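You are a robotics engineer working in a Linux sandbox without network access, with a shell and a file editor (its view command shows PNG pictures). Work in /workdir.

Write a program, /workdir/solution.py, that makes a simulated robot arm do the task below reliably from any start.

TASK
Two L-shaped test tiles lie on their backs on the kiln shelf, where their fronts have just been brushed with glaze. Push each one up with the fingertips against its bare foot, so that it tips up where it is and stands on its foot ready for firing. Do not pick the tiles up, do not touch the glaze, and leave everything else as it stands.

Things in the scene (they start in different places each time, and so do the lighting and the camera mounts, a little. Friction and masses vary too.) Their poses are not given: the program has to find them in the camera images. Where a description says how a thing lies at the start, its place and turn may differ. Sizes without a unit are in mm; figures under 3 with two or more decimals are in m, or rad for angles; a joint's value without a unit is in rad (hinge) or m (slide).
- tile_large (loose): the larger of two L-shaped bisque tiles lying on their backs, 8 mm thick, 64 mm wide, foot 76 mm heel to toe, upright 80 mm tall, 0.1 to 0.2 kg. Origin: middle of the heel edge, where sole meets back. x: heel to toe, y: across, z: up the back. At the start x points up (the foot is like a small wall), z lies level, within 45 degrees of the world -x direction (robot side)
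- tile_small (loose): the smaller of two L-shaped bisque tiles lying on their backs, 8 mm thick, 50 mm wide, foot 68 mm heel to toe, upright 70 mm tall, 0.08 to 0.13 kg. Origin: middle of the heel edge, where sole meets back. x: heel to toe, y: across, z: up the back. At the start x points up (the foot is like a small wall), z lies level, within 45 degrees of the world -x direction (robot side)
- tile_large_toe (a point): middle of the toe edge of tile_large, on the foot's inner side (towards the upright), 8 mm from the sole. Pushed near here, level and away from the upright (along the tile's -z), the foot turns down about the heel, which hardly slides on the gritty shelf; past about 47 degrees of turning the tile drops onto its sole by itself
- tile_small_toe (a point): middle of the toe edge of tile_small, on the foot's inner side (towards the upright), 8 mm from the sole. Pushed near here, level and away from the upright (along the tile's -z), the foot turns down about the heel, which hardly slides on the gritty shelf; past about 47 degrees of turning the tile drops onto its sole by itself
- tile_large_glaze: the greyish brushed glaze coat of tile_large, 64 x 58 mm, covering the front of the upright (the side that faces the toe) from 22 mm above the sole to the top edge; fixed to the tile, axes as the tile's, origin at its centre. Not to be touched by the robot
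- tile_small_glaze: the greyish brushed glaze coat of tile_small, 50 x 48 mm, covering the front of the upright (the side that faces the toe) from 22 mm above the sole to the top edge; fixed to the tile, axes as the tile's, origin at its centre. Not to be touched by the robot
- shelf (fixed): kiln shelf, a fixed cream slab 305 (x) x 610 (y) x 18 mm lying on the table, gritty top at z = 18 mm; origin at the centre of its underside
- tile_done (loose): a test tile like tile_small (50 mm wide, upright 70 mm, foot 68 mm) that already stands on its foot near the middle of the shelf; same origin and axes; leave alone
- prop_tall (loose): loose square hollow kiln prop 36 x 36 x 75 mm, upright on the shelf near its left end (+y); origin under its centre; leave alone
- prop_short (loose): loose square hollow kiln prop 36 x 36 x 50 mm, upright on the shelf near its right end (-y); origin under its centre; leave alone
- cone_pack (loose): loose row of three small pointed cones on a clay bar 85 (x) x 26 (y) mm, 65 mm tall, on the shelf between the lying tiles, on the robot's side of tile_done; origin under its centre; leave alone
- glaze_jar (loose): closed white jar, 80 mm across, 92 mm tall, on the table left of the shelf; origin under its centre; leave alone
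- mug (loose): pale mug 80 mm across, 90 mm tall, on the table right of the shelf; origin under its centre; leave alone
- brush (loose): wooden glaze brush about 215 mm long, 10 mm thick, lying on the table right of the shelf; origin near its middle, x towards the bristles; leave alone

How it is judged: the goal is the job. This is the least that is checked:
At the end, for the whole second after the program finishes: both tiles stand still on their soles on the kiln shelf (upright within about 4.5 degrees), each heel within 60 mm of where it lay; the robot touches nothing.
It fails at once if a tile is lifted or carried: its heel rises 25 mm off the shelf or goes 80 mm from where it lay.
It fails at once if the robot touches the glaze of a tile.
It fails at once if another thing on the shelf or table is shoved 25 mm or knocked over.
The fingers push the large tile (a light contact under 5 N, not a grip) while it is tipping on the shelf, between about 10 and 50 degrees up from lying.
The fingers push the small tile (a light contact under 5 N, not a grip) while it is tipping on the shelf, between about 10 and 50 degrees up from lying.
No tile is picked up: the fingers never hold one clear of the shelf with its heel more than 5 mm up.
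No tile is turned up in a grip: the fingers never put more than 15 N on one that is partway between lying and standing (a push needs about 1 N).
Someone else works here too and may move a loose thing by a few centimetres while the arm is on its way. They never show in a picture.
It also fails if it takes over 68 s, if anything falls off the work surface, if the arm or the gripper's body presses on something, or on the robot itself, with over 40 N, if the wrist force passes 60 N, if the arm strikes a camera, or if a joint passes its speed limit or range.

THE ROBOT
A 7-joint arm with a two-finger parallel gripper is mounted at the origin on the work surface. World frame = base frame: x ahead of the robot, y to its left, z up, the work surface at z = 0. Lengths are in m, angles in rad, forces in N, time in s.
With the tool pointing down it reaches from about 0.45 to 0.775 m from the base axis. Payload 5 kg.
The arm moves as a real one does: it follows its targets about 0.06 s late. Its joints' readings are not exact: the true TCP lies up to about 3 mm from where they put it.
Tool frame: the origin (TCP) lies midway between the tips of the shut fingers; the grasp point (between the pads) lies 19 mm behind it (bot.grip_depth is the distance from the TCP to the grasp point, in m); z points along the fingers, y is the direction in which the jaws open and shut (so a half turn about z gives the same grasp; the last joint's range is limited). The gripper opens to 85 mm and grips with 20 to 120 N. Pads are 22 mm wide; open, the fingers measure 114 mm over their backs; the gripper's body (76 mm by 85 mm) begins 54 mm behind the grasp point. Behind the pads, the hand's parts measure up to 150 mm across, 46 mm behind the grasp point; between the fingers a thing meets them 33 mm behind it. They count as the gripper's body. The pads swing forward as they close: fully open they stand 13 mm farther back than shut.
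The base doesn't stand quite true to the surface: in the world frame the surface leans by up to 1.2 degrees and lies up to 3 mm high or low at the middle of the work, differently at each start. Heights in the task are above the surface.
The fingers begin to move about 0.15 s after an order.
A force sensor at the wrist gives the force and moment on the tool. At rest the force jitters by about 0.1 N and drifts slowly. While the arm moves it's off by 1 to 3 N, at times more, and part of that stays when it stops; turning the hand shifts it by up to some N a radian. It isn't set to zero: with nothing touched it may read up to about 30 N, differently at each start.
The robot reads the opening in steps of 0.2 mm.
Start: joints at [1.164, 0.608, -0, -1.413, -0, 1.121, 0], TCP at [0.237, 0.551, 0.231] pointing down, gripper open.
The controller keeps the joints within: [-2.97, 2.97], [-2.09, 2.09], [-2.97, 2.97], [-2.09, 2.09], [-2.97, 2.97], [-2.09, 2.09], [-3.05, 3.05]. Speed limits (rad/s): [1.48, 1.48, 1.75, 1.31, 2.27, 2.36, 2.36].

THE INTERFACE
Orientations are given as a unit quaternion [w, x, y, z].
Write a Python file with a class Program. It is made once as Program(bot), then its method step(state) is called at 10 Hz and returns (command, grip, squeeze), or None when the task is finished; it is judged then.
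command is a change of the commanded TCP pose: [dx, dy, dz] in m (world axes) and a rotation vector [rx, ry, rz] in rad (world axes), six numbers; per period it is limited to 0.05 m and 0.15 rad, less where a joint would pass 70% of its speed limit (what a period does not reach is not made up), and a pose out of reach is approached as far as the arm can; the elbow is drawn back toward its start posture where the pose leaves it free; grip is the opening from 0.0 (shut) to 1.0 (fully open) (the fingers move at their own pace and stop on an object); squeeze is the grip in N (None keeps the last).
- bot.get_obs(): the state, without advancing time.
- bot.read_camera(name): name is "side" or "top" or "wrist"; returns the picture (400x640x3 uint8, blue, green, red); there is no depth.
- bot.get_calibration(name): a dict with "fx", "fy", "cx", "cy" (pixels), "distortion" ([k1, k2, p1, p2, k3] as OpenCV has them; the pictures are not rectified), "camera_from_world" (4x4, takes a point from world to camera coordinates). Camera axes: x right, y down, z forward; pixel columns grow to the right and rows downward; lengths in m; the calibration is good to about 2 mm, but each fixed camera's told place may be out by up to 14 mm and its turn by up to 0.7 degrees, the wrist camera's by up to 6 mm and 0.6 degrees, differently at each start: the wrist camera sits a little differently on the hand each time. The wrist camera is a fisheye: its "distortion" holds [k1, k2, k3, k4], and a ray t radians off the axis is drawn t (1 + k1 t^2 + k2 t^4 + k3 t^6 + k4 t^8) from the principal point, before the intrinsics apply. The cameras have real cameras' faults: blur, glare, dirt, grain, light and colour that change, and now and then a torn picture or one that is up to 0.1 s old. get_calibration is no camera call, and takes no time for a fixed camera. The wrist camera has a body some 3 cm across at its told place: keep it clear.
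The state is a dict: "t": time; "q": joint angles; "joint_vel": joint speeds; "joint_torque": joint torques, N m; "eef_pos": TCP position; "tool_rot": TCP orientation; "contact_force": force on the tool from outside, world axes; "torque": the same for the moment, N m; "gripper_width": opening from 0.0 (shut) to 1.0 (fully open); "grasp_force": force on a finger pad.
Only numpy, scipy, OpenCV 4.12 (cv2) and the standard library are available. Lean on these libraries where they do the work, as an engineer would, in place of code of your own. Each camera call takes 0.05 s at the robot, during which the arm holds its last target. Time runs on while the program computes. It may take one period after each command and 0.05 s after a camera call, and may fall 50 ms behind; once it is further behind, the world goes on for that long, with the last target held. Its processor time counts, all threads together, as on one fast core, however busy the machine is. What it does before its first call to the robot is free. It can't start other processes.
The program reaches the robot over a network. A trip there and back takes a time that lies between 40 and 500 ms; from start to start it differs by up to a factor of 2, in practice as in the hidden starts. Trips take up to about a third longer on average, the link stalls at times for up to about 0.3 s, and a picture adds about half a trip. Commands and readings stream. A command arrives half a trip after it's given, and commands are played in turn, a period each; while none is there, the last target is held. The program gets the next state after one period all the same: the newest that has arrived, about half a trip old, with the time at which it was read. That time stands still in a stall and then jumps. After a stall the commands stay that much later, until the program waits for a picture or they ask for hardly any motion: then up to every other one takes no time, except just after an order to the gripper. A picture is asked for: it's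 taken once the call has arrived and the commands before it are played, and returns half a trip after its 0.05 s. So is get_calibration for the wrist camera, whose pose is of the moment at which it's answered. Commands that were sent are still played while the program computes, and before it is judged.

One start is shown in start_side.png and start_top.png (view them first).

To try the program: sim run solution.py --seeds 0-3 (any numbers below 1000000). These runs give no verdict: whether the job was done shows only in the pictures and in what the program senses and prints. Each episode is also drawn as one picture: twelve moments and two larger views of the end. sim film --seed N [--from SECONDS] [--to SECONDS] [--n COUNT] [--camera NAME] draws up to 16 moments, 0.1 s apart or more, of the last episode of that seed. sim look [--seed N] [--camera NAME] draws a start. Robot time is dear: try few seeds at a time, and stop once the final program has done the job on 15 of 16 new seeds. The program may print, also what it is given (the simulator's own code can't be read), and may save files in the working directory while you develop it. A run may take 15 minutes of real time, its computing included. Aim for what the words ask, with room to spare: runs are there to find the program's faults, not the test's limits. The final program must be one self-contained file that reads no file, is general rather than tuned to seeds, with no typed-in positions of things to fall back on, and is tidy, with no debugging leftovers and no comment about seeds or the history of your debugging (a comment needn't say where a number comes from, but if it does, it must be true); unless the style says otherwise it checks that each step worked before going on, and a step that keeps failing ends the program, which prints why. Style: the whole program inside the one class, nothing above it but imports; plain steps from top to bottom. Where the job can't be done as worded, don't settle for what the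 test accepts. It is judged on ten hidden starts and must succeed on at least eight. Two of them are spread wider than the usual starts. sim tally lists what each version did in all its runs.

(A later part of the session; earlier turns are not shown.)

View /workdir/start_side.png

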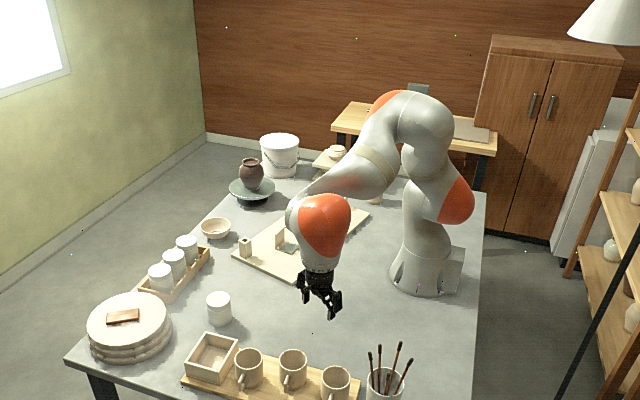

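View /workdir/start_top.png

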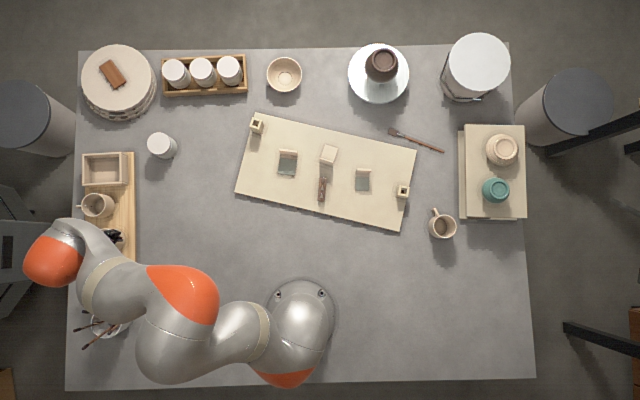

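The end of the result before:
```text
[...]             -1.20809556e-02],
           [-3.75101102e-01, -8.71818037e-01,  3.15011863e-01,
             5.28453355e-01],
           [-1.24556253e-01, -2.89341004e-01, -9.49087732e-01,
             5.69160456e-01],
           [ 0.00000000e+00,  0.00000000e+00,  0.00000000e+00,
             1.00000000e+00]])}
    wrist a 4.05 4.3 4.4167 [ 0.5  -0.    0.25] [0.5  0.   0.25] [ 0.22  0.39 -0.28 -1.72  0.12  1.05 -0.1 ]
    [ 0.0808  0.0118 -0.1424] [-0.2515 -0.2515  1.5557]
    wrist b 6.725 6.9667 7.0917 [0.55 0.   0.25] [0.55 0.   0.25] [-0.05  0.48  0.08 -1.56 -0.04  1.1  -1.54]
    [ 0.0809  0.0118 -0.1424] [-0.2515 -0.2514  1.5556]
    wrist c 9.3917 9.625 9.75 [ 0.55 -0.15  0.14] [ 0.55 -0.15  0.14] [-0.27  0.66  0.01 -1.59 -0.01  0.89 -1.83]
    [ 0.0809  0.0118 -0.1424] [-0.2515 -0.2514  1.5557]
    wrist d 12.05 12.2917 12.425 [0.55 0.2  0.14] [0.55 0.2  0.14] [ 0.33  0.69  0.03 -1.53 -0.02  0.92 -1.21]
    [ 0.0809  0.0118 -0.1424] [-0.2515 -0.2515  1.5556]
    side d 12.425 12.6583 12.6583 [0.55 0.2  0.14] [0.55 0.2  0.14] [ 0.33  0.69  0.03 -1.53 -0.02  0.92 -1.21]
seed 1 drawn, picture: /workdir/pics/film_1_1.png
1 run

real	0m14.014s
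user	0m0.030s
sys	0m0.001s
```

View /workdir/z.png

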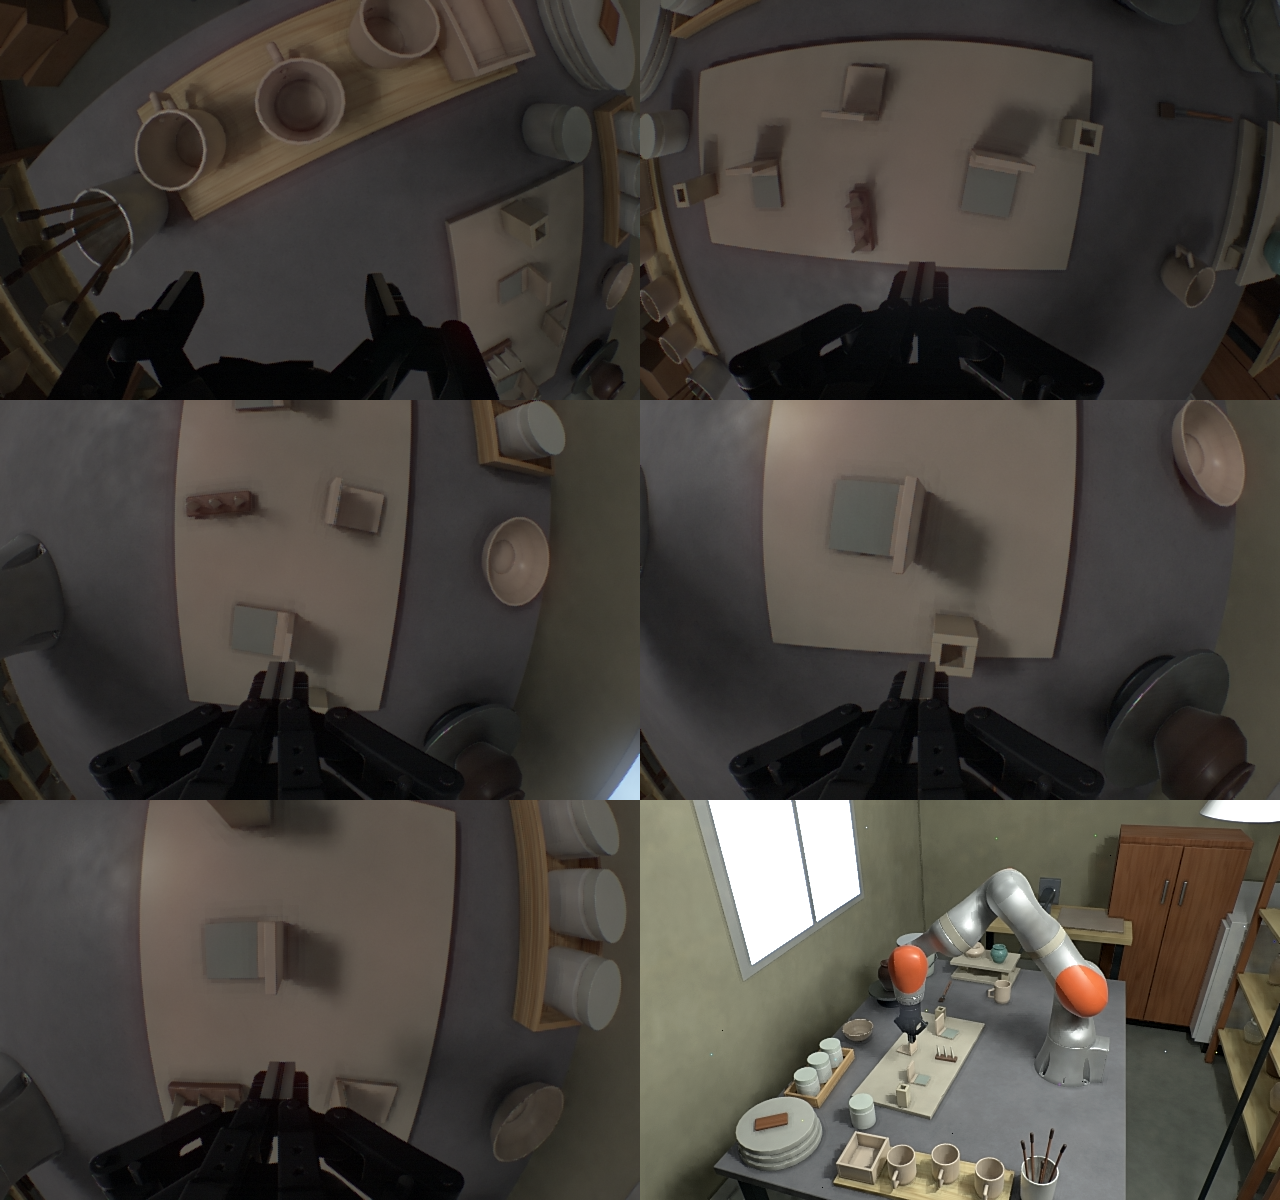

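```bash
cd /workdir; python3 -c "
import pickle,cv2,numpy as np
L=pickle.load(open('data/probe.pkl','rb'))[2:]
rows=[]
def f(im):
  l=np.log(cv2.GaussianBlur(im.astype('f4'),(0,0),.8)+8)
  o=[np.clip(im*(150/np.median(im)),0,255).astype('u1')]
  for c in (l[...,1]-l[...,2],l[...,0]-l[...,1]):
    o.append(cv2.cvtColor(np.clip((c-np.median(c))*600+128,0,255).astype('u1'),8))
  return np.hstack([cv2.resize(a,(600,450),interpolation=cv2.INTER_CUBIC) for a in o])
rows=[f(L[3]['im'][50:200,160:360]),f(L[1]['im'][0:360,20:500]),f(cv2.imread('tops/4.png')[110:260,220:420]),f(cv2.imread('tops/23.png')[90:240,210:410])]
cv2.imwrite('z.png',np.vstack(rows))"
```

View /workdir/z.png

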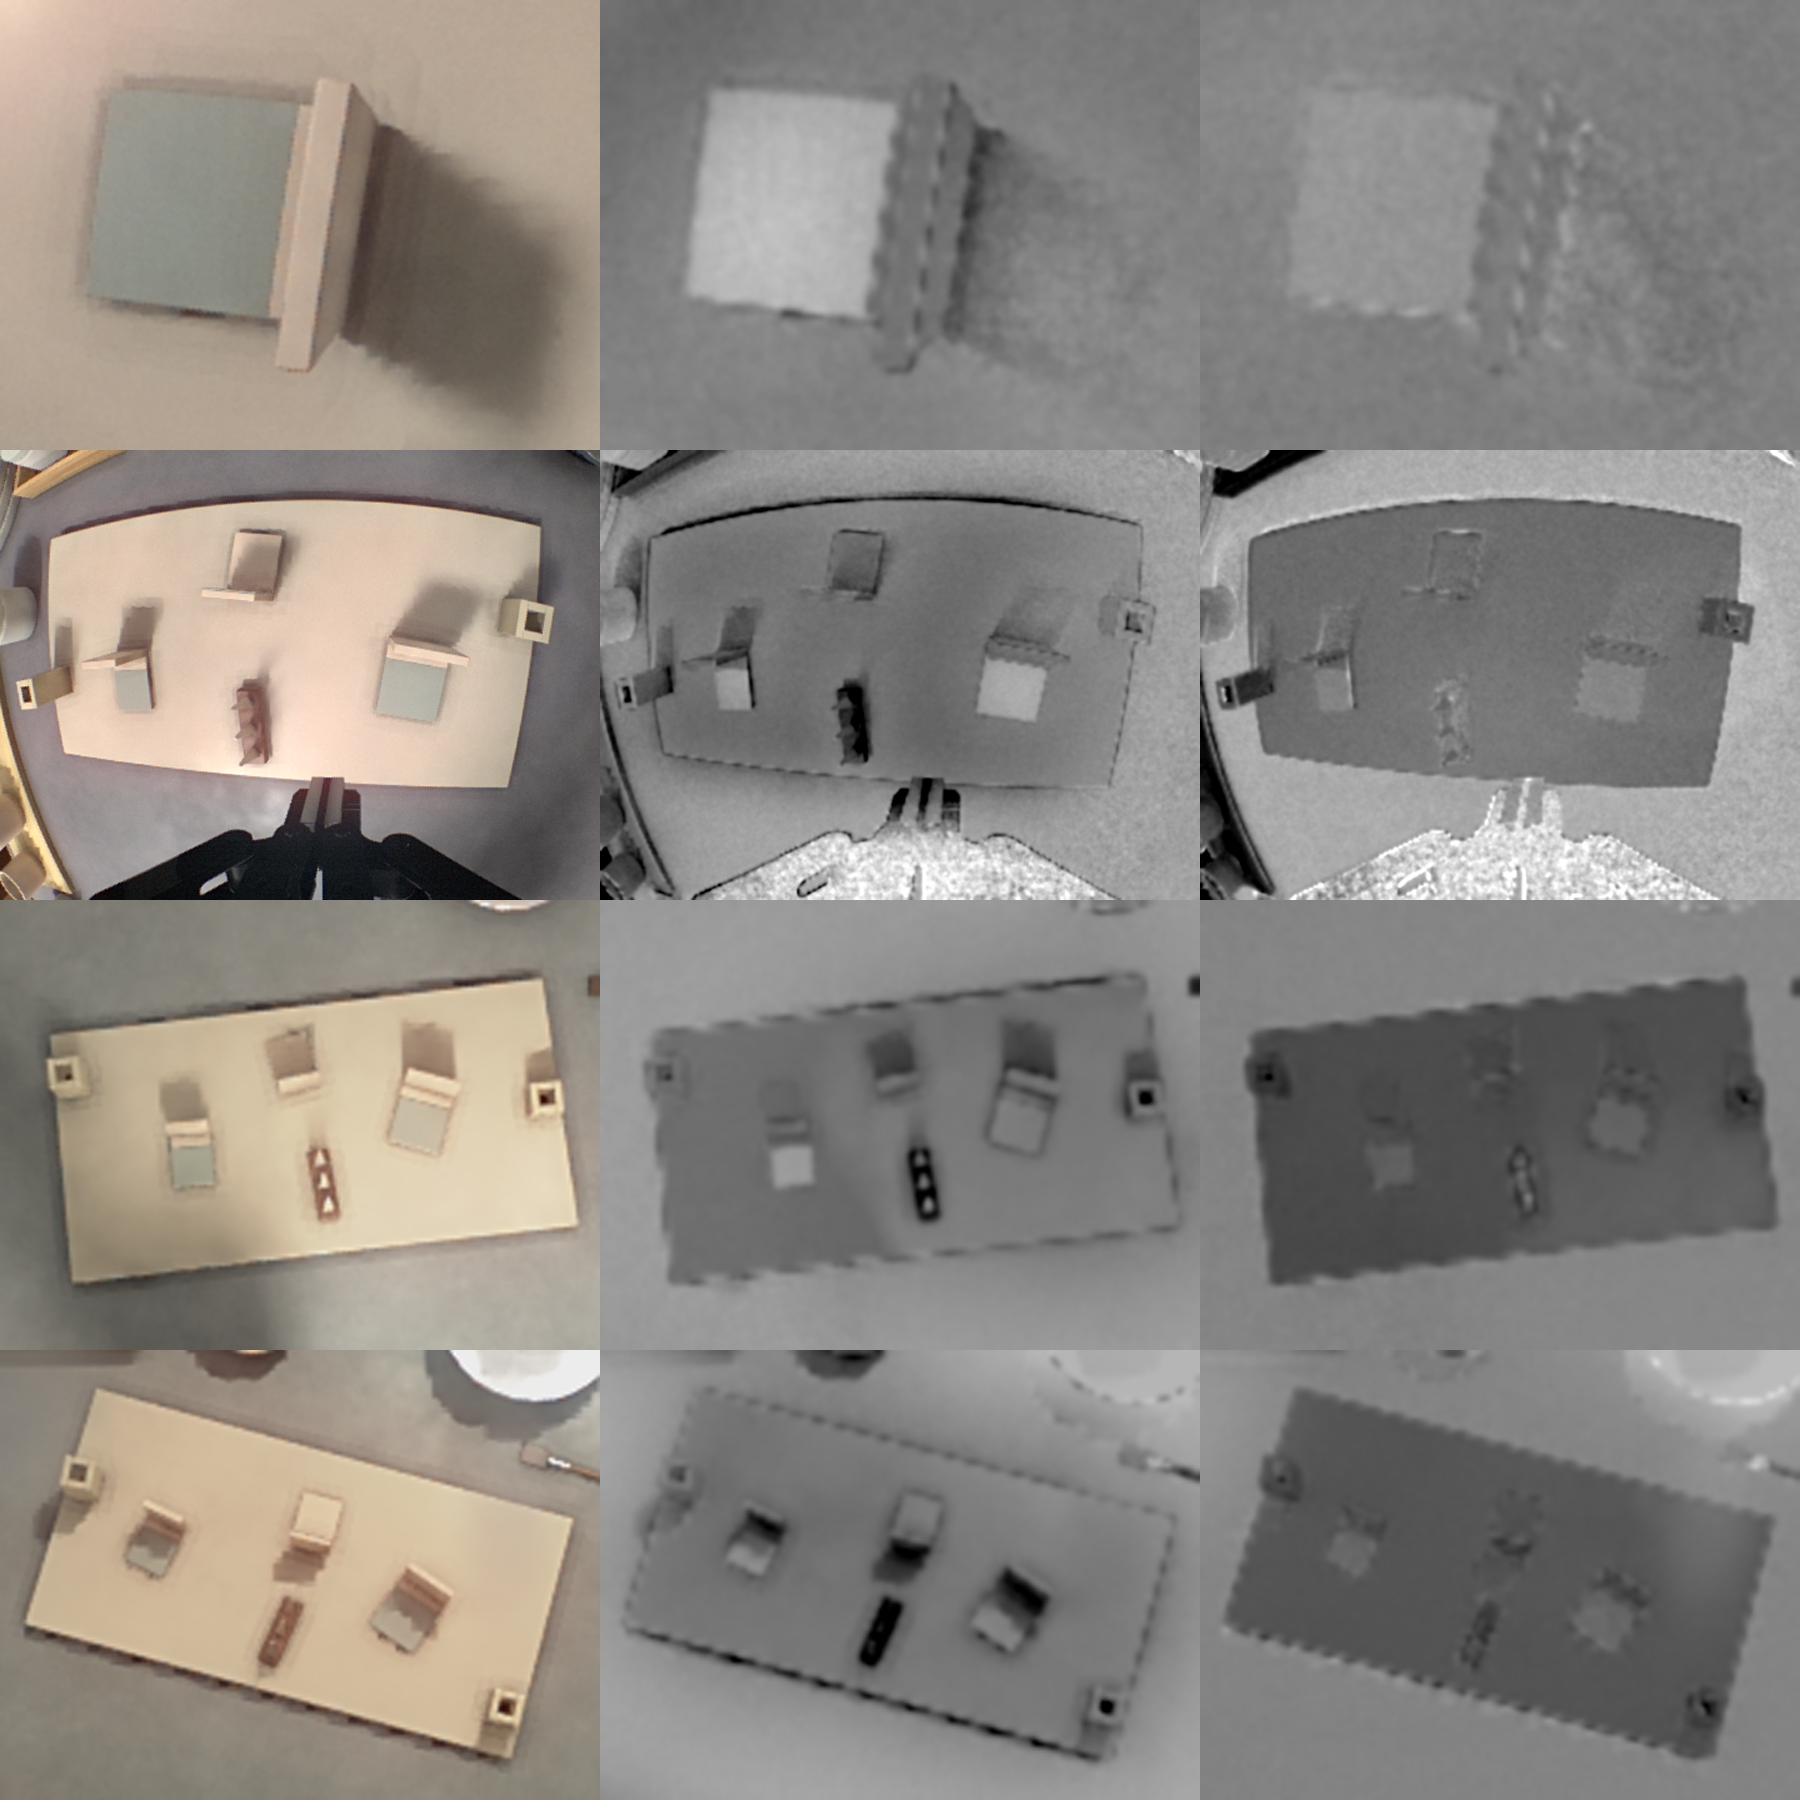

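```bash
cd /workdir; cat > solution.py <<'E'
from types import SimpleNamespace

import cv2
import numpy as np
from scipy.ndimage import maximum_filter
from scipy.optimize import differential_evolution
from scipy.spatial.transform import Rotation, Slerp


class Program:
    """Tips two L-shaped tiles onto their feet with the shut fingertips.

    A tile's pose is (x, y, z, yaw): the middle of its heel edge and the heading
    of the push. Its "lane" frame has the origin at the heel and the axes ahead
    (along the push), left and up, whether the tile lies or stands.
    """

    # Tiles and shelf.
    SIZES = {"large": (0.064, 0.076, 0.080),  # width, foot, upright
             "small": (0.050, 0.068, 0.070)}
    THICK = 0.008
    GLAZE_FROM = 0.022
    SHELF_TOP = 0.018
    HEIGHT_SPREAD = 0.015  # how far the shelf's height as seen may be from that

    # Arm and hand.
    SHOULDER = np.array([0.0, 0.0, 0.36])
    WRIST_TO_TCP = 0.30
    WRIST_REACH = (0.435, 0.79)  # from the shoulder
    TIP_HALF = 0.007  # half the thickness of the shut fingertips
    HAND_OUTLINE = [(0.016, 0.019, 0.004), (0.024, 0.024, -0.040),
                    (0.020, 0.075, -0.070), (0.020, 0.075, -0.140)]  # tool frame, one half

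    # Motion.
    PERIOD = 0.1
    CLEAR = 0.115  # fingertip height over the shelf that clears everything on it
    RUN_UP = 0.045  # the push starts this far behind the heel
    BELOW_TOE = 0.012  # where the fingertips meet the foot
    LEAN = np.radians(15)  # of the hand, away from the glaze as that comes up
    FORCE_LIMIT = 10.0

    # Vision.
    MIN_SCORE = 0.25
    TRIES = 3

    def __init__(self, bot):
        cv2.setNumThreads(1)
        self.bot = bot
        self.state = bot.get_obs()
        self.target = self.tool_pose()
        self.steps = self.run()

    def step(self, state):
        self.state = state
        try:
            return next(self.steps), 0.0, 20.0
        except StopIteration:
            print("Done: both tiles stand on their feet.")
        except RuntimeError as reason:
            print(f"Stopped: {reason}.")
        return None

    # ---- The job ----

    def run(self):
        tiles = yield from self.survey()
        for name in sorted(tiles, key=lambda name: -tiles[name][1]):
            pose = tiles[name]
            for _ in range(self.TRIES):
                pose = yield from self.get_behind_foot(name, pose)
                yield from self.push(name, pose)
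                if (yield from self.stands(name, pose)):
                    break
                print(f"The {name} tile is not seen standing after the push.")
            else:
                raise RuntimeError(f"the {name} tile would not stand up")

    def survey(self):
        """Find both lying tiles roughly, from high over the arm's working area."""
        tiles = {}
        for turn in (0.0, 0.4, -0.4):
            heading = Rotation.from_euler("z", turn)
            yield from self.move_to(heading.apply([0.46, 0.0, 0.30]),
                                    heading * Rotation.from_euler("x", np.pi))
            view = self.look(heading.apply([0.50, 0.0, 0.0]), (0.28, 0.45))
            seen = {name: self.find_lying(name, view) for name in self.SIZES}
            ranked = sorted(((score, name, pose) for name in seen for pose, score in seen[name]),
                            key=lambda fit: -fit[0])
            for score, name, pose in ranked:
                apart = all(np.linalg.norm(pose[:2] - other[:2]) > 0.1 for other in tiles.values())
                if score > self.MIN_SCORE and name not in tiles and apart:
                    tiles[name] = pose
            if len(tiles) == len(self.SIZES):
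                return tiles
        raise RuntimeError("could not find both lying tiles")

    def get_behind_foot(self, name, pose):
        """Lower the fingertips behind the foot, and see that the tile is still there."""
        for _ in range(self.TRIES):
            pose = yield from self.measure(name, pose)
            yield from self.move_to(*self.hand_pose(pose, -self.RUN_UP, 0.0, self.CLEAR))
            above = self.target
            if (yield from self.try_move(*self.push_path(name, pose)[0], speed=0.06)):
                for _ in range(2):
                    now, score = self.find_lying(name, self.look(pose))[0]
                    if score > self.MIN_SCORE and self.agree(now, pose):
                        return pose
            print(f"The {name} tile is not where it was measured.")
            yield from self.move_to(*above, guarded=False)
        raise RuntimeError(f"could not get the fingers behind the {name} tile's foot")

    def measure(self, name, pose):
        """Fix a lying tile's pose, height included, from two close views that agree."""
        previous = None
        for left in (-0.11, 0.0) * self.TRIES:
            yield from self.move_to(*self.hand_pose(pose, -self.RUN_UP, left, self.CLEAR))
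            view = self.look(pose)
            found, score = self.find_lying(name, view)[0]
            if score < self.MIN_SCORE:
                previous = None
                continue
            pose = found
            if previous is not None:
                both, joint_score = self.fit(name, [previous[0], view], pose)
                if joint_score > 0.85 * (previous[1] + score) / 2 and self.agree(both, pose):
                    return both
            previous = view, score
        raise RuntimeError(f"could not get a clear measurement of the {name} tile lying")

    def push(self, name, pose):
        """Push the foot over, then lift the hand clear."""
        if not (yield from self.follow(self.push_path(name, pose))):
            print(f"The push on the {name} tile met too much force.")
        position, rotation = self.target
        yield from self.move_to(np.r_[position[:2], pose[2] + self.CLEAR], rotation, guarded=False)

    def stands(self, name, pose):
        """Look at the tile from the front: does it stand on its foot?"""
        for left in (0.0, -0.08):
            yield from self.move_to(*self.hand_pose(pose, 0.08, left, self.CLEAR, self.LEAN))
            view = self.look(pose)
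            _, standing = self.fit(name, [view], pose, (0.015, 0.012, 0.003, 0.25), standing=True)
            _, lying = self.find_lying(name, view)[0]
            if standing > max(self.MIN_SCORE, lying):
                return True
        return False

    @staticmethod
    def agree(pose, other):
        return np.linalg.norm(pose[:2] - other[:2]) < 0.006 and abs(pose[3] - other[3]) < 0.08

    # ---- Paths ----

    def push_path(self, name, pose):
        """Tool poses, one a period, that turn the foot down about the heel.

        The fingertips run up level, follow the arc of their spot on the foot, and
        go on level from the balance point, gaining speed to be well clear of the
        glaze when it swings up behind them.
        """
        foot = self.SIZES[name][1]
        spot = foot - self.BELOW_TOE
        turn = np.radians(np.linspace(0, 49, 50))
        arc_ahead = spot * np.sin(turn) - self.THICK * np.cos(turn)
        arc_up = spot * np.cos(turn) + self.THICK * np.sin(turn)
        path, ahead = [], -self.RUN_UP
        while ahead < foot:
            up = np.interp(ahead, arc_ahead, arc_up)
            lean = np.interp(ahead, [0.0, arc_ahead[-1]], [0.0, self.LEAN])
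            path.append(self.hand_pose(pose, ahead, 0.0, up, lean))
            ahead += self.PERIOD * np.interp(ahead - arc_ahead[-1], [-0.015, 0.005], [0.03, 0.07])
        return path

    def hand_pose(self, pose, ahead, left, up, lean=0.0):
        """Tool pose with the fingertips' leading edge at a point of the tile's lane.

        The jaws lie along the lane, the way the fingertips are thinnest. The hand
        leans ahead by the angle nearest to `lean` that keeps the wrist in reach.
        """
        lane = Rotation.from_euler("z", pose[3])
        leans = lean + np.radians(np.arange(-40, 45, 0.25))
        angles = np.c_[np.full_like(leans, np.pi), np.full_like(leans, np.pi / 2), leans]
        rotations = lane * Rotation.from_euler("xzy", angles)
        tcps = pose[:3] + lane.apply([ahead, left, up]) - rotations.apply([0, self.TIP_HALF, 0])
        wrists = tcps - rotations.apply([0, 0, self.WRIST_TO_TCP])
        reach = np.linalg.norm(wrists - self.SHOULDER, axis=1)
        excess = np.abs(reach - np.clip(reach, *self.WRIST_REACH))
        best = np.argmin(100 * excess + np.abs(leans - lean))
        return tcps[best], rotations[best]

    # ---- Motion ----

    def tool_pose(self):
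        return (np.array(self.state["eef_pos"]),
                Rotation.from_quat(self.state["tool_rot"], scalar_first=True))

    def move_to(self, position, rotation, guarded=True):
        if not (yield from self.try_move(position, rotation, guarded=guarded)):
            raise RuntimeError(f"the hand could not get to {np.round(position, 3)}")

    def try_move(self, position, rotation, speed=0.22, guarded=True):
        """Move straight to a pose and come to rest; False if blocked or out of reach."""
        for _ in range(self.TRIES):
            start, start_rotation = self.target
            distance = np.linalg.norm(position - start)
            angle = (rotation * start_rotation.inv()).magnitude()
            seconds = max(distance / speed, angle / 0.8, 3 * np.sqrt(distance), self.PERIOD)
            phase = np.linspace(0, np.pi, int(np.ceil(seconds / self.PERIOD)) + 1)[1:]
            turning = Slerp([0, 1], Rotation.concatenate([start_rotation, rotation]))
            path = [(start + share * (position - start), turning(share))
                    for share in (1 - np.cos(phase)) / 2]
            if not (yield from self.follow(path, guarded)):
                return False
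            if (yield from self.settle()):
                return True
        return False

    def follow(self, path, guarded=True):
        """Send one pose a period; if guarded, give up when the hand meets resistance."""
        free = np.array(self.state["contact_force"])
        for position, rotation in path:
            if guarded and np.linalg.norm(self.state["contact_force"] - free) > self.FORCE_LIMIT:
                return False
            command = np.r_[position - self.target[0], (rotation * self.target[1].inv()).as_rotvec()]
            self.target = position, rotation
            yield command
        return True

    def settle(self):
        """Wait for the arm to rest; False, with the target reset, if it rests elsewhere."""
        deadline = self.state["t"] + 1.5
        while self.state["t"] < deadline:
            yield np.zeros(6)
            position, rotation = self.tool_pose()
            if (np.linalg.norm(position - self.target[0]) < 0.001
                    and (rotation * self.target[1].inv()).magnitude() < 0.01
                    and np.abs(self.state["joint_vel"]).max() < 0.02):
                return True
        self.target = self.tool_pose()
        return False

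    # ---- Vision ----

    def look(self, centre, half=(0.15, 0.13)):
        picture = self.bot.read_camera("wrist")
        return self.plan_view(picture, self.bot.get_calibration("wrist"), centre, half)

    def plan_view(self, picture, calibration, centre, half):
        """Edge maps of a picture redrawn on the level plane of the lying glaze.

        Columns run along world x and rows along world y. Two channels hold the
        gradient of a cool-against-warm colour measure, which points into the glaze
        and ignores shadows; two hold brightness edges of either sign, by their
        doubled angle. Both saturate, so a faint edge counts nearly as a strong one.
        """
        lens = np.array([[calibration["fx"], 0, calibration["cx"]],
                         [0, calibration["fy"], calibration["cy"]], [0, 0, 1]])
        distortion = np.array(calibration["distortion"], float)
        extrinsic = np.array(calibration["camera_from_world"])
        world_from_camera = extrinsic[:3, :3].T
        eye = -world_from_camera @ extrinsic[:3, 3]

        # Blank the hand's part of the picture.
        outline = np.array(self.HAND_OUTLINE)
        outline = self.target[0] + self.target[1].apply(np.r_[outline, outline[::-1] * [1, -1, 1]])
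        hand, _ = cv2.fisheye.projectPoints(((outline - eye) @ world_from_camera)[None],
                                            np.zeros(3), np.zeros(3), lens, distortion)
        usable = cv2.fillPoly(np.ones(picture.shape[:2], np.uint8), [hand.astype(np.int32)], 0)

        # Redraw it as a camera in the same place, looking straight down, would.
        depth = eye[2] - self.SHELF_TOP - self.THICK
        cell = depth / (1.2 * calibration["fx"])
        corner = np.array(centre[:2]) - half
        nadir = (eye[:2] - corner) / cell
        plan_lens = np.array([[depth / cell, 0, nadir[0]], [0, -depth / cell, nadir[1]], [0, 0, 1]])
        maps = cv2.fisheye.initUndistortRectifyMap(
            lens, distortion, np.diag([1.0, -1.0, -1.0]) @ world_from_camera, plan_lens,
            tuple(int(2 * side / cell) for side in half), cv2.CV_32FC1)
        plan = cv2.remap(np.log(picture.astype(np.float32) + 8), *maps, cv2.INTER_LINEAR,
                         borderMode=cv2.BORDER_REPLICATE)
        usable = cv2.remap(usable, *maps, cv2.INTER_NEAREST)

        blue, green, red = cv2.split(plan)
        cool = self.gradient((blue + green) / 2 - red, 2.0)
        light = self.gradient((blue + 2 * green + red) / 4, 1.0)
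        cool = cool / (np.abs(cool) + 0.006)
        light = light ** 2 / (np.abs(light) * (np.abs(light) + 0.015) + 1e-12)
        edges = cv2.merge([cool.real, cool.imag, light.real, light.imag]) * usable[..., None]
        return SimpleNamespace(edges=edges, eye=eye, depth=depth, cell=cell, corner=corner)

    @staticmethod
    def gradient(channel, blur):
        """Gradient per pixel, as complex numbers."""
        smooth = cv2.GaussianBlur(channel, (0, 0), blur)
        return (cv2.Sobel(smooth, -1, 1, 0) + 1j * cv2.Sobel(smooth, -1, 0, 1)) / 8

    def find_lying(self, name, view):
        """The likeliest places of a lying tile in a view, best first: (pose, score)."""
        width, _, upright = self.SIZES[name]
        cell, radius = 0.0025, 20
        edges = cv2.resize(view.edges, None, fx=view.cell / cell, fy=view.cell / cell,
                           interpolation=cv2.INTER_AREA)

        # Match the outline of the glaze at every place and heading.
        rows, columns = np.mgrid[-radius:radius + 1, -radius:radius + 1] * cell
        yaws = np.radians(np.arange(-60, 61, 7.5))
        matches = []
        for yaw in yaws:
            lane = (columns + 1j * rows) * np.exp(-1j * yaw)
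            inside = np.minimum((upright - self.GLAZE_FROM) / 2 - np.abs(lane.real),
                                width / 2 - np.abs(lane.imag))
            cool = self.gradient(np.clip(inside / cell + 0.5, 0, 1).astype(np.float32), 0.5)
            light = 0.5 * cool ** 2 / (np.abs(cool) + 1e-9)
            template = cv2.merge([cool.real, cool.imag, light.real, light.imag])
            matches.append(cv2.matchTemplate(edges, template, cv2.TM_CCORR))
        matches = np.array(matches)

        # The glaze is nearly square, so let the whole tile decide among the best matches.
        peaks = np.argwhere((matches == maximum_filter(matches, (9, 15, 15)))
                            & (matches >= 0.6 * matches.max()))
        fits = []
        for turn, row, column in sorted(peaks, key=lambda peak: -matches[tuple(peak)])[:4]:
            yaw = yaws[turn]
            middle = view.corner + (np.array([column, row]) + radius + 0.5) * cell - view.cell / 2
            heel = middle + (upright + self.GLAZE_FROM) / 2 * np.array([np.cos(yaw), np.sin(yaw)])
            fits.append(self.fit(name, [view], np.r_[heel, self.SHELF_TOP, yaw]))
        return sorted(fits, key=lambda fit: -fit[1])

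    def fit(self, name, views, guess, spread=(0.01, 0.012, HEIGHT_SPREAD, 0.12), standing=False):
        """The pose near a guess that lays the tile's edges best on the views, and its score."""
        models = [self.visible_edges(name, guess, view.eye, standing) for view in views]

        def cost(poses):
            return -np.mean([self.score(poses, *pair) for pair in zip(views, models)], axis=0)

        result = differential_evolution(cost, np.c_[guess - spread, guess + spread], x0=guess,
                                        popsize=20, maxiter=40, tol=0.003, recombination=0.9,
                                        vectorized=True, updating="deferred", polish=False, rng=0)
        return result.x, -result.fun

    def visible_edges(self, name, pose, eye, standing):
        """Short pieces of the tile's edges that can be seen from `eye`.

        Returns their two ends in the lane frame, and which of them border the
        glaze; those run anticlockwise round it.
        """
        width, foot, upright = self.SIZES[name]
        half, thick = width / 2, self.THICK
        glaze = [(thick, -half, self.GLAZE_FROM), (thick, half, self.GLAZE_FROM),
                 (thick, half, upright), (thick, -half, upright)]
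        bare = [(thick, upright), (0, upright), (0, 0), (foot, 0), (foot, thick),
                (thick, thick), (thick, self.GLAZE_FROM)]
        lines = [(glaze[i - 1], glaze[i], True) for i in range(4)]
        lines += [((x, -half, z), (x, half, z), False) for x, z in bare[1:-1]]
        lines += [((a[0], y, a[1]), (b[0], y, b[1]), False)
                  for a, b in zip(bare, bare[1:]) for y in (-half, half)]
        pieces, glazed = [], []
        for start, end, on_glaze in lines:
            count = round(np.linalg.norm(np.subtract(end, start)) / 0.004)
            points = np.linspace(start, end, count + 1)
            pieces += zip(points, points[1:])
            glazed += [on_glaze] * count
        pieces, glazed = np.array(pieces), np.array(glazed)

        # Drop the pieces whose line of sight passes through the foot or the upright.
        tipping = Rotation.from_euler("y", 0.0 if standing else -np.pi / 2)
        eye = (Rotation.from_euler("z", pose[3]) * tipping).inv().apply(eye - pose[:3])
        middles = pieces.mean(axis=1)
        seen = np.ones(len(pieces), bool)
        for far_corner in ((foot, half, thick), (thick, half, upright)):
            box = np.array([(0, -half, 0), far_corner]) + [[1e-4], [-1e-4]]
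            crossings = (box[:, None] - middles) / (eye - middles)
            seen &= crossings.min(axis=0).max(axis=1).clip(0) > crossings.max(axis=0).min(axis=1)
        return pieces[seen] @ tipping.as_matrix().T, glazed[seen]

    @staticmethod
    def score(poses, view, model):
        """How well a view bears out each of the poses (4 x n): about 0 for no tile, at most 1."""
        pieces, glazed = model
        x, y, z, yaw = poses[:, :, None, None]
        eye = complex(*view.eye[:2])
        level = x + 1j * y + np.exp(1j * yaw) * (pieces[..., 0] + 1j * pieces[..., 1])
        drawn = eye + (level - eye) * (view.depth / (view.eye[2] - z - pieces[..., 2]))
        along = drawn[..., 1] - drawn[..., 0]
        pixel = ((drawn[..., 0] + along / 2 - complex(*view.corner)) / view.cell).astype(np.complex64)
        found = cv2.remap(view.edges, pixel.real, pixel.imag, cv2.INTER_LINEAR).view(np.complex64)
        length = np.abs(along) + 1e-9
        across = np.conj(1j * along / length)
        cool = ((found[..., 0] * across).real * length) @ glazed / (length @ glazed + 1e-9)
        light = np.average((found[..., 1] * across ** 2).real, weights=length, axis=1)
        return (cool + light) / 2
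E
cat > devtail.py <<'E'

import pickle, time, os
Base=Program
class Program(Base):
    def __init__(s,bot):
        s.shots=[]; s.states=[]
        super().__init__(bot)
        s.id='%08d'%(abs(bot.get_calibration('top')['camera_from_world'][0,3])*1e9%1e8); print('ID',s.id)
    def step(s,st):
        s.states.append((dict(st),s.target[0],getattr(s,'phase','')))
        r=super().step(st)
        if r is None: pickle.dump((s.shots,s.states),open(f'data/id{s.id}.pkl','wb'))
        return r
    def plan_view(s,p,c,centre,half):
        s.shots.append(dict(im=p,cal=c,centre=centre,half=half,target=(s.target[0],s.target[1].as_quat()),t=s.state['t'],fits=[]))
        return super().plan_view(p,c,centre,half)
    def find_lying(s,name,view):
        r=super().find_lying(name,view); s.shots[-1]['fits'].append((name,r[0][0],False))
        print('%.1f'%s.state['t'],name,np.round(r[0][0]*[1e3,1e3,1e3,57.3],1),[round(float(x[1]),2) for x in r]); return r
    def fit(s,name,views,*a,**k):
        r=super().fit(name,views,*a,**k)
        if len(views)>1 or k.get('standing'):
            print('    ','STAND' if k.get('standing') else 'joint',np.round(r[0]*[1e3,1e3,1e3,57.3],1),round(r[1],2))
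            if k.get('standing'): s.shots[-1]['fits'].insert(0,(name,r[0],True))
        return r
    def push(s,name,pose):
        s.phase=name; yield from super().push(name,pose); s.phase=''
E
cat > go.sh <<'E'
cat solution.py devtail.py > dev.py
sim run dev.py --seeds $1 | tee last.txt
python3 - <<'P'
import re,os
for s,i in re.findall(r'seed (\d+): .*?ID (\d+)',open('last.txt').read(),re.S):
    if os.path.exists(f'data/id{i}.pkl'): os.rename(f'data/id{i}.pkl',f'data/s{s}.pkl')
P
E
cat > off.py <<'E'
import pickle,cv2,numpy as np,time
from scipy.spatial.transform import Rotation as R
from solution import Program
cv2.setNumThreads(1)
np.set_printoptions(suppress=True,linewidth=200)
P=Program.__new__(Program)
def proj(cal,pts):
    E=np.array(cal['camera_from_world']);K=np.array([[cal['fx'],0,cal['cx']],[0,cal['fy'],cal['cy']],[0,0,1]])
    return cv2.fisheye.projectPoints((pts@E[:3,:3].T+E[:3,3])[None],np.zeros(3),np.zeros(3),K,cal['distortion'])[0][0]
def eye(cal): return np.linalg.inv(cal['camera_from_world'])[:3,3]
def draw(im,cal,name,pose,standing=False,S=300,r=90,txt=''):
    pc,g=P.visible_edges(name,pose,eye(cal),standing)
    px=proj(cal,R.from_euler('z',pose[3]).apply(pc.mean(1))+pose[:3]); c=(px.min(0)+px.max(0))/2
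    k=S/(2*r);M=np.array([[k,0,S/2-k*c[0]],[0,k,S/2-k*c[1]]])
    o=cv2.warpAffine(im,M,(S,S),flags=cv2.INTER_CUBIC); o=np.clip(o*max(1,140/np.median(o[o>0])),0,255).astype('u1')
    for p,gg in zip((px-c)*k+S/2,g): cv2.circle(o,tuple(np.round(p).astype(int)),1,(0,0,255) if gg else (255,0,0),-1)
    return cv2.putText(o,txt,(3,14),0,.5,(0,255,0),1)
def fm(p): return np.round(p*[1e3,1e3,1e3,57.3],1)
E
cat > t1.py <<'E'
from off import *
L=pickle.load(open('data/probe.pkl','rb'))[3:7]
out=[]
for l,names,c,h in zip(L,[['large','small'],['large'],['large'],['small']],[(.5,0),(.5,-.05),(.5,-.05),(.5,.28)],[(.28,.45)]+[(.15,.13)]*3):
    P.state=l['obs'];P.target=P.tool_pose()
    t=time.time();v=P.plan_view(l['im'],l['cal'],c,h);print(time.time()-t,v.edges.shape,v.edges.dtype)
    for n in names:
        t=time.time();r=P.find_lying(n,v);print(n,[(fm(a),round(b,2)) for a,b in r],time.time()-t)
        out.append(draw(l['im'],l['cal'],n,r[0][0],S=400,r=75))
o=np.array(P.HAND_OUTLINE);o=P.target[0]+P.target[1].apply(np.r_[o,o[::-1]*[1,-1,1]])
im=cv2.polylines(l['im'].copy(),[proj(l['cal'],o).astype('i4')],True,(0,0,255))
out.append(im[:,80:480])
cv2.imwrite('z.png',np.vstack([np.hstack(out[:3]),np.hstack(out[3:])]))
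print(P.hand_pose(np.array([.55,0,.018,0]),0,0,.05,.26)[1].as_matrix().round(2),P.hand_pose(np.array([.55,0,.018,0]),0,0,.05,.26)[0])
E
python3 t1.py
```

View /workdir/z.png

```text
0.05766773223876953 (884, 550, 4) float32
large [(array([535.4, -69.6,   9.9,  -9.2]), np.float64(0.62)), (array([535.7, 274.5,   3.1,   0.1]), np.float64(0.41))] 0.2684924602508545
small [(array([537.1, 258.8,  17.3,  -0.2]), np.float64(0.64)), (array([539.5, -61.2,  32.8,  -8.9]), np.float64(0.44))] 0.29139280319213867
0.005074501037597656 (255, 294, 4) float32
large [(array([535.3, -76. ,  14.5,  -9.9]), np.float64(0.43))] 0.08055877685546875
0.01111745834350586 (365, 421, 4) float32
large [(array([535.1, -75.1,  16.1,  -9.3]), np.float64(0.63))] 0.07362651824951172
0.010022163391113281 (365, 421, 4) float32
small [(array([537. , 252.1,  12.8,  -0.2]), np.float64(0.6))] 0.0866086483001709
[[ 0.    0.97 -0.26]
 [ 1.   -0.    0.  ]
 [-0.   -0.26 -0.97]] [0.54323527 0.         0.06979956]
```

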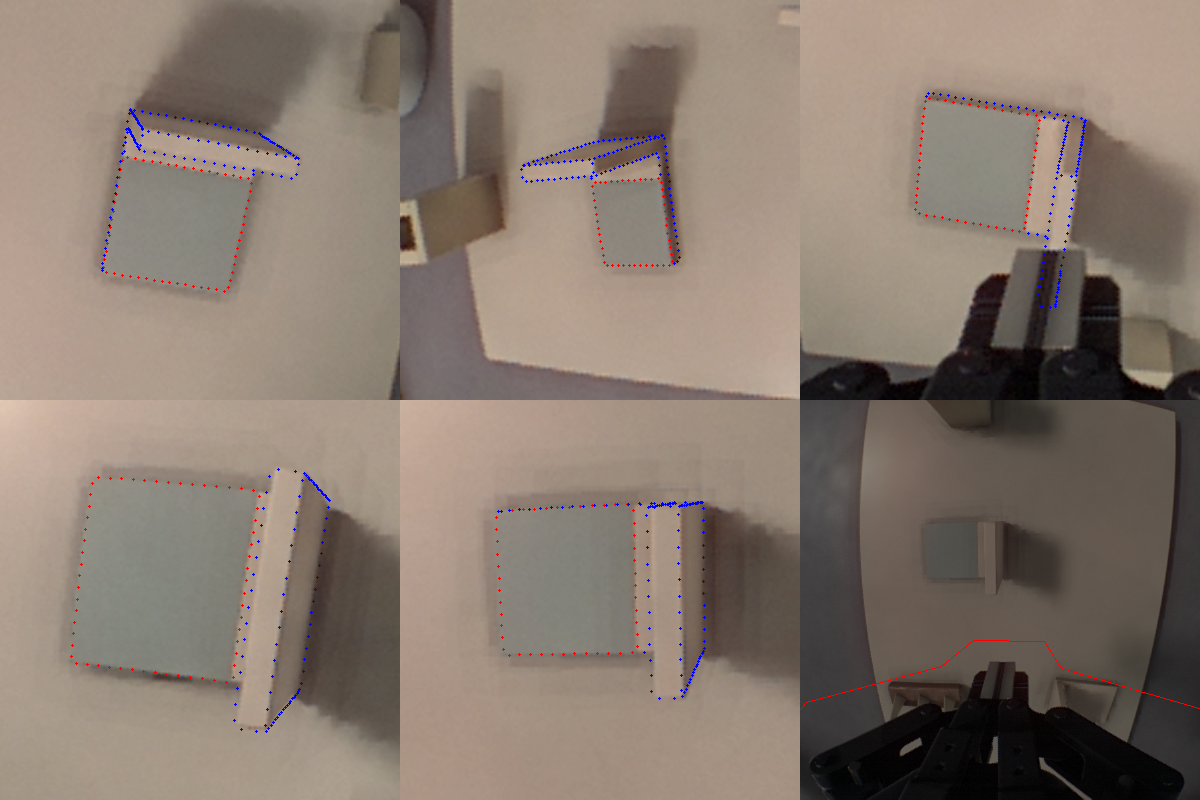

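```bash
cd /workdir; time bash go.sh 0-1; cat > show.py <<'E'
from off import *
import sys
rows=[]
for s in sys.argv[1:]:
    shots,states=pickle.load(open(f'data/s{s}.pkl','rb'));out=[]
    for sh in shots:
        for n,p,st in (sh['fits'] if sh['half'][0]>.2 else sh['fits'][:1]):
            out.append(draw(sh['im'],sh['cal'],n,p,st,r=100,txt=f"{s} {sh['t']:.1f}"))
    while len(out)%5: out.append(out[0]*0)
    rows+=[np.hstack(out[i:i+5]) for i in range(0,len(out),5)]
cv2.imwrite('z.png',np.vstack(rows))
E
python3 show.py 0 1
```

View /workdir/z.png

```text
seed 0: ran (8.92 s)
  peaks (forces smoothed over 0.04 s; joint_speed as a share of its limit): {'wrist_N': 2.23, 'joint_speed': 0.34}
  printed:
    ID 50357382
    Stopped: the hand could not get to [0.46 0.   0.3 ].
seed 1: ran (8.98 s)
  peaks (forces smoothed over 0.04 s; joint_speed as a share of its limit): {'wrist_N': 1.33, 'joint_speed': 0.34}
  printed:
    ID 19742305
    Stopped: the hand could not get to [0.46 0.   0.3 ].
seed 0 drawn, picture: /workdir/pics/film_3_0.png
seed 1 drawn, picture: /workdir/pics/film_3_1.png
2 run

real	0m8.929s
user	0m0.049s
sys	0m0.023s
Traceback (most recent call last):
  File "/workdir/show.py", line 11, in <module>
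    cv2.imwrite('z.png',np.vstack(rows))
                        ~~~~~~~~~^^^^^^
ValueError: need at least one array to concatenate
```

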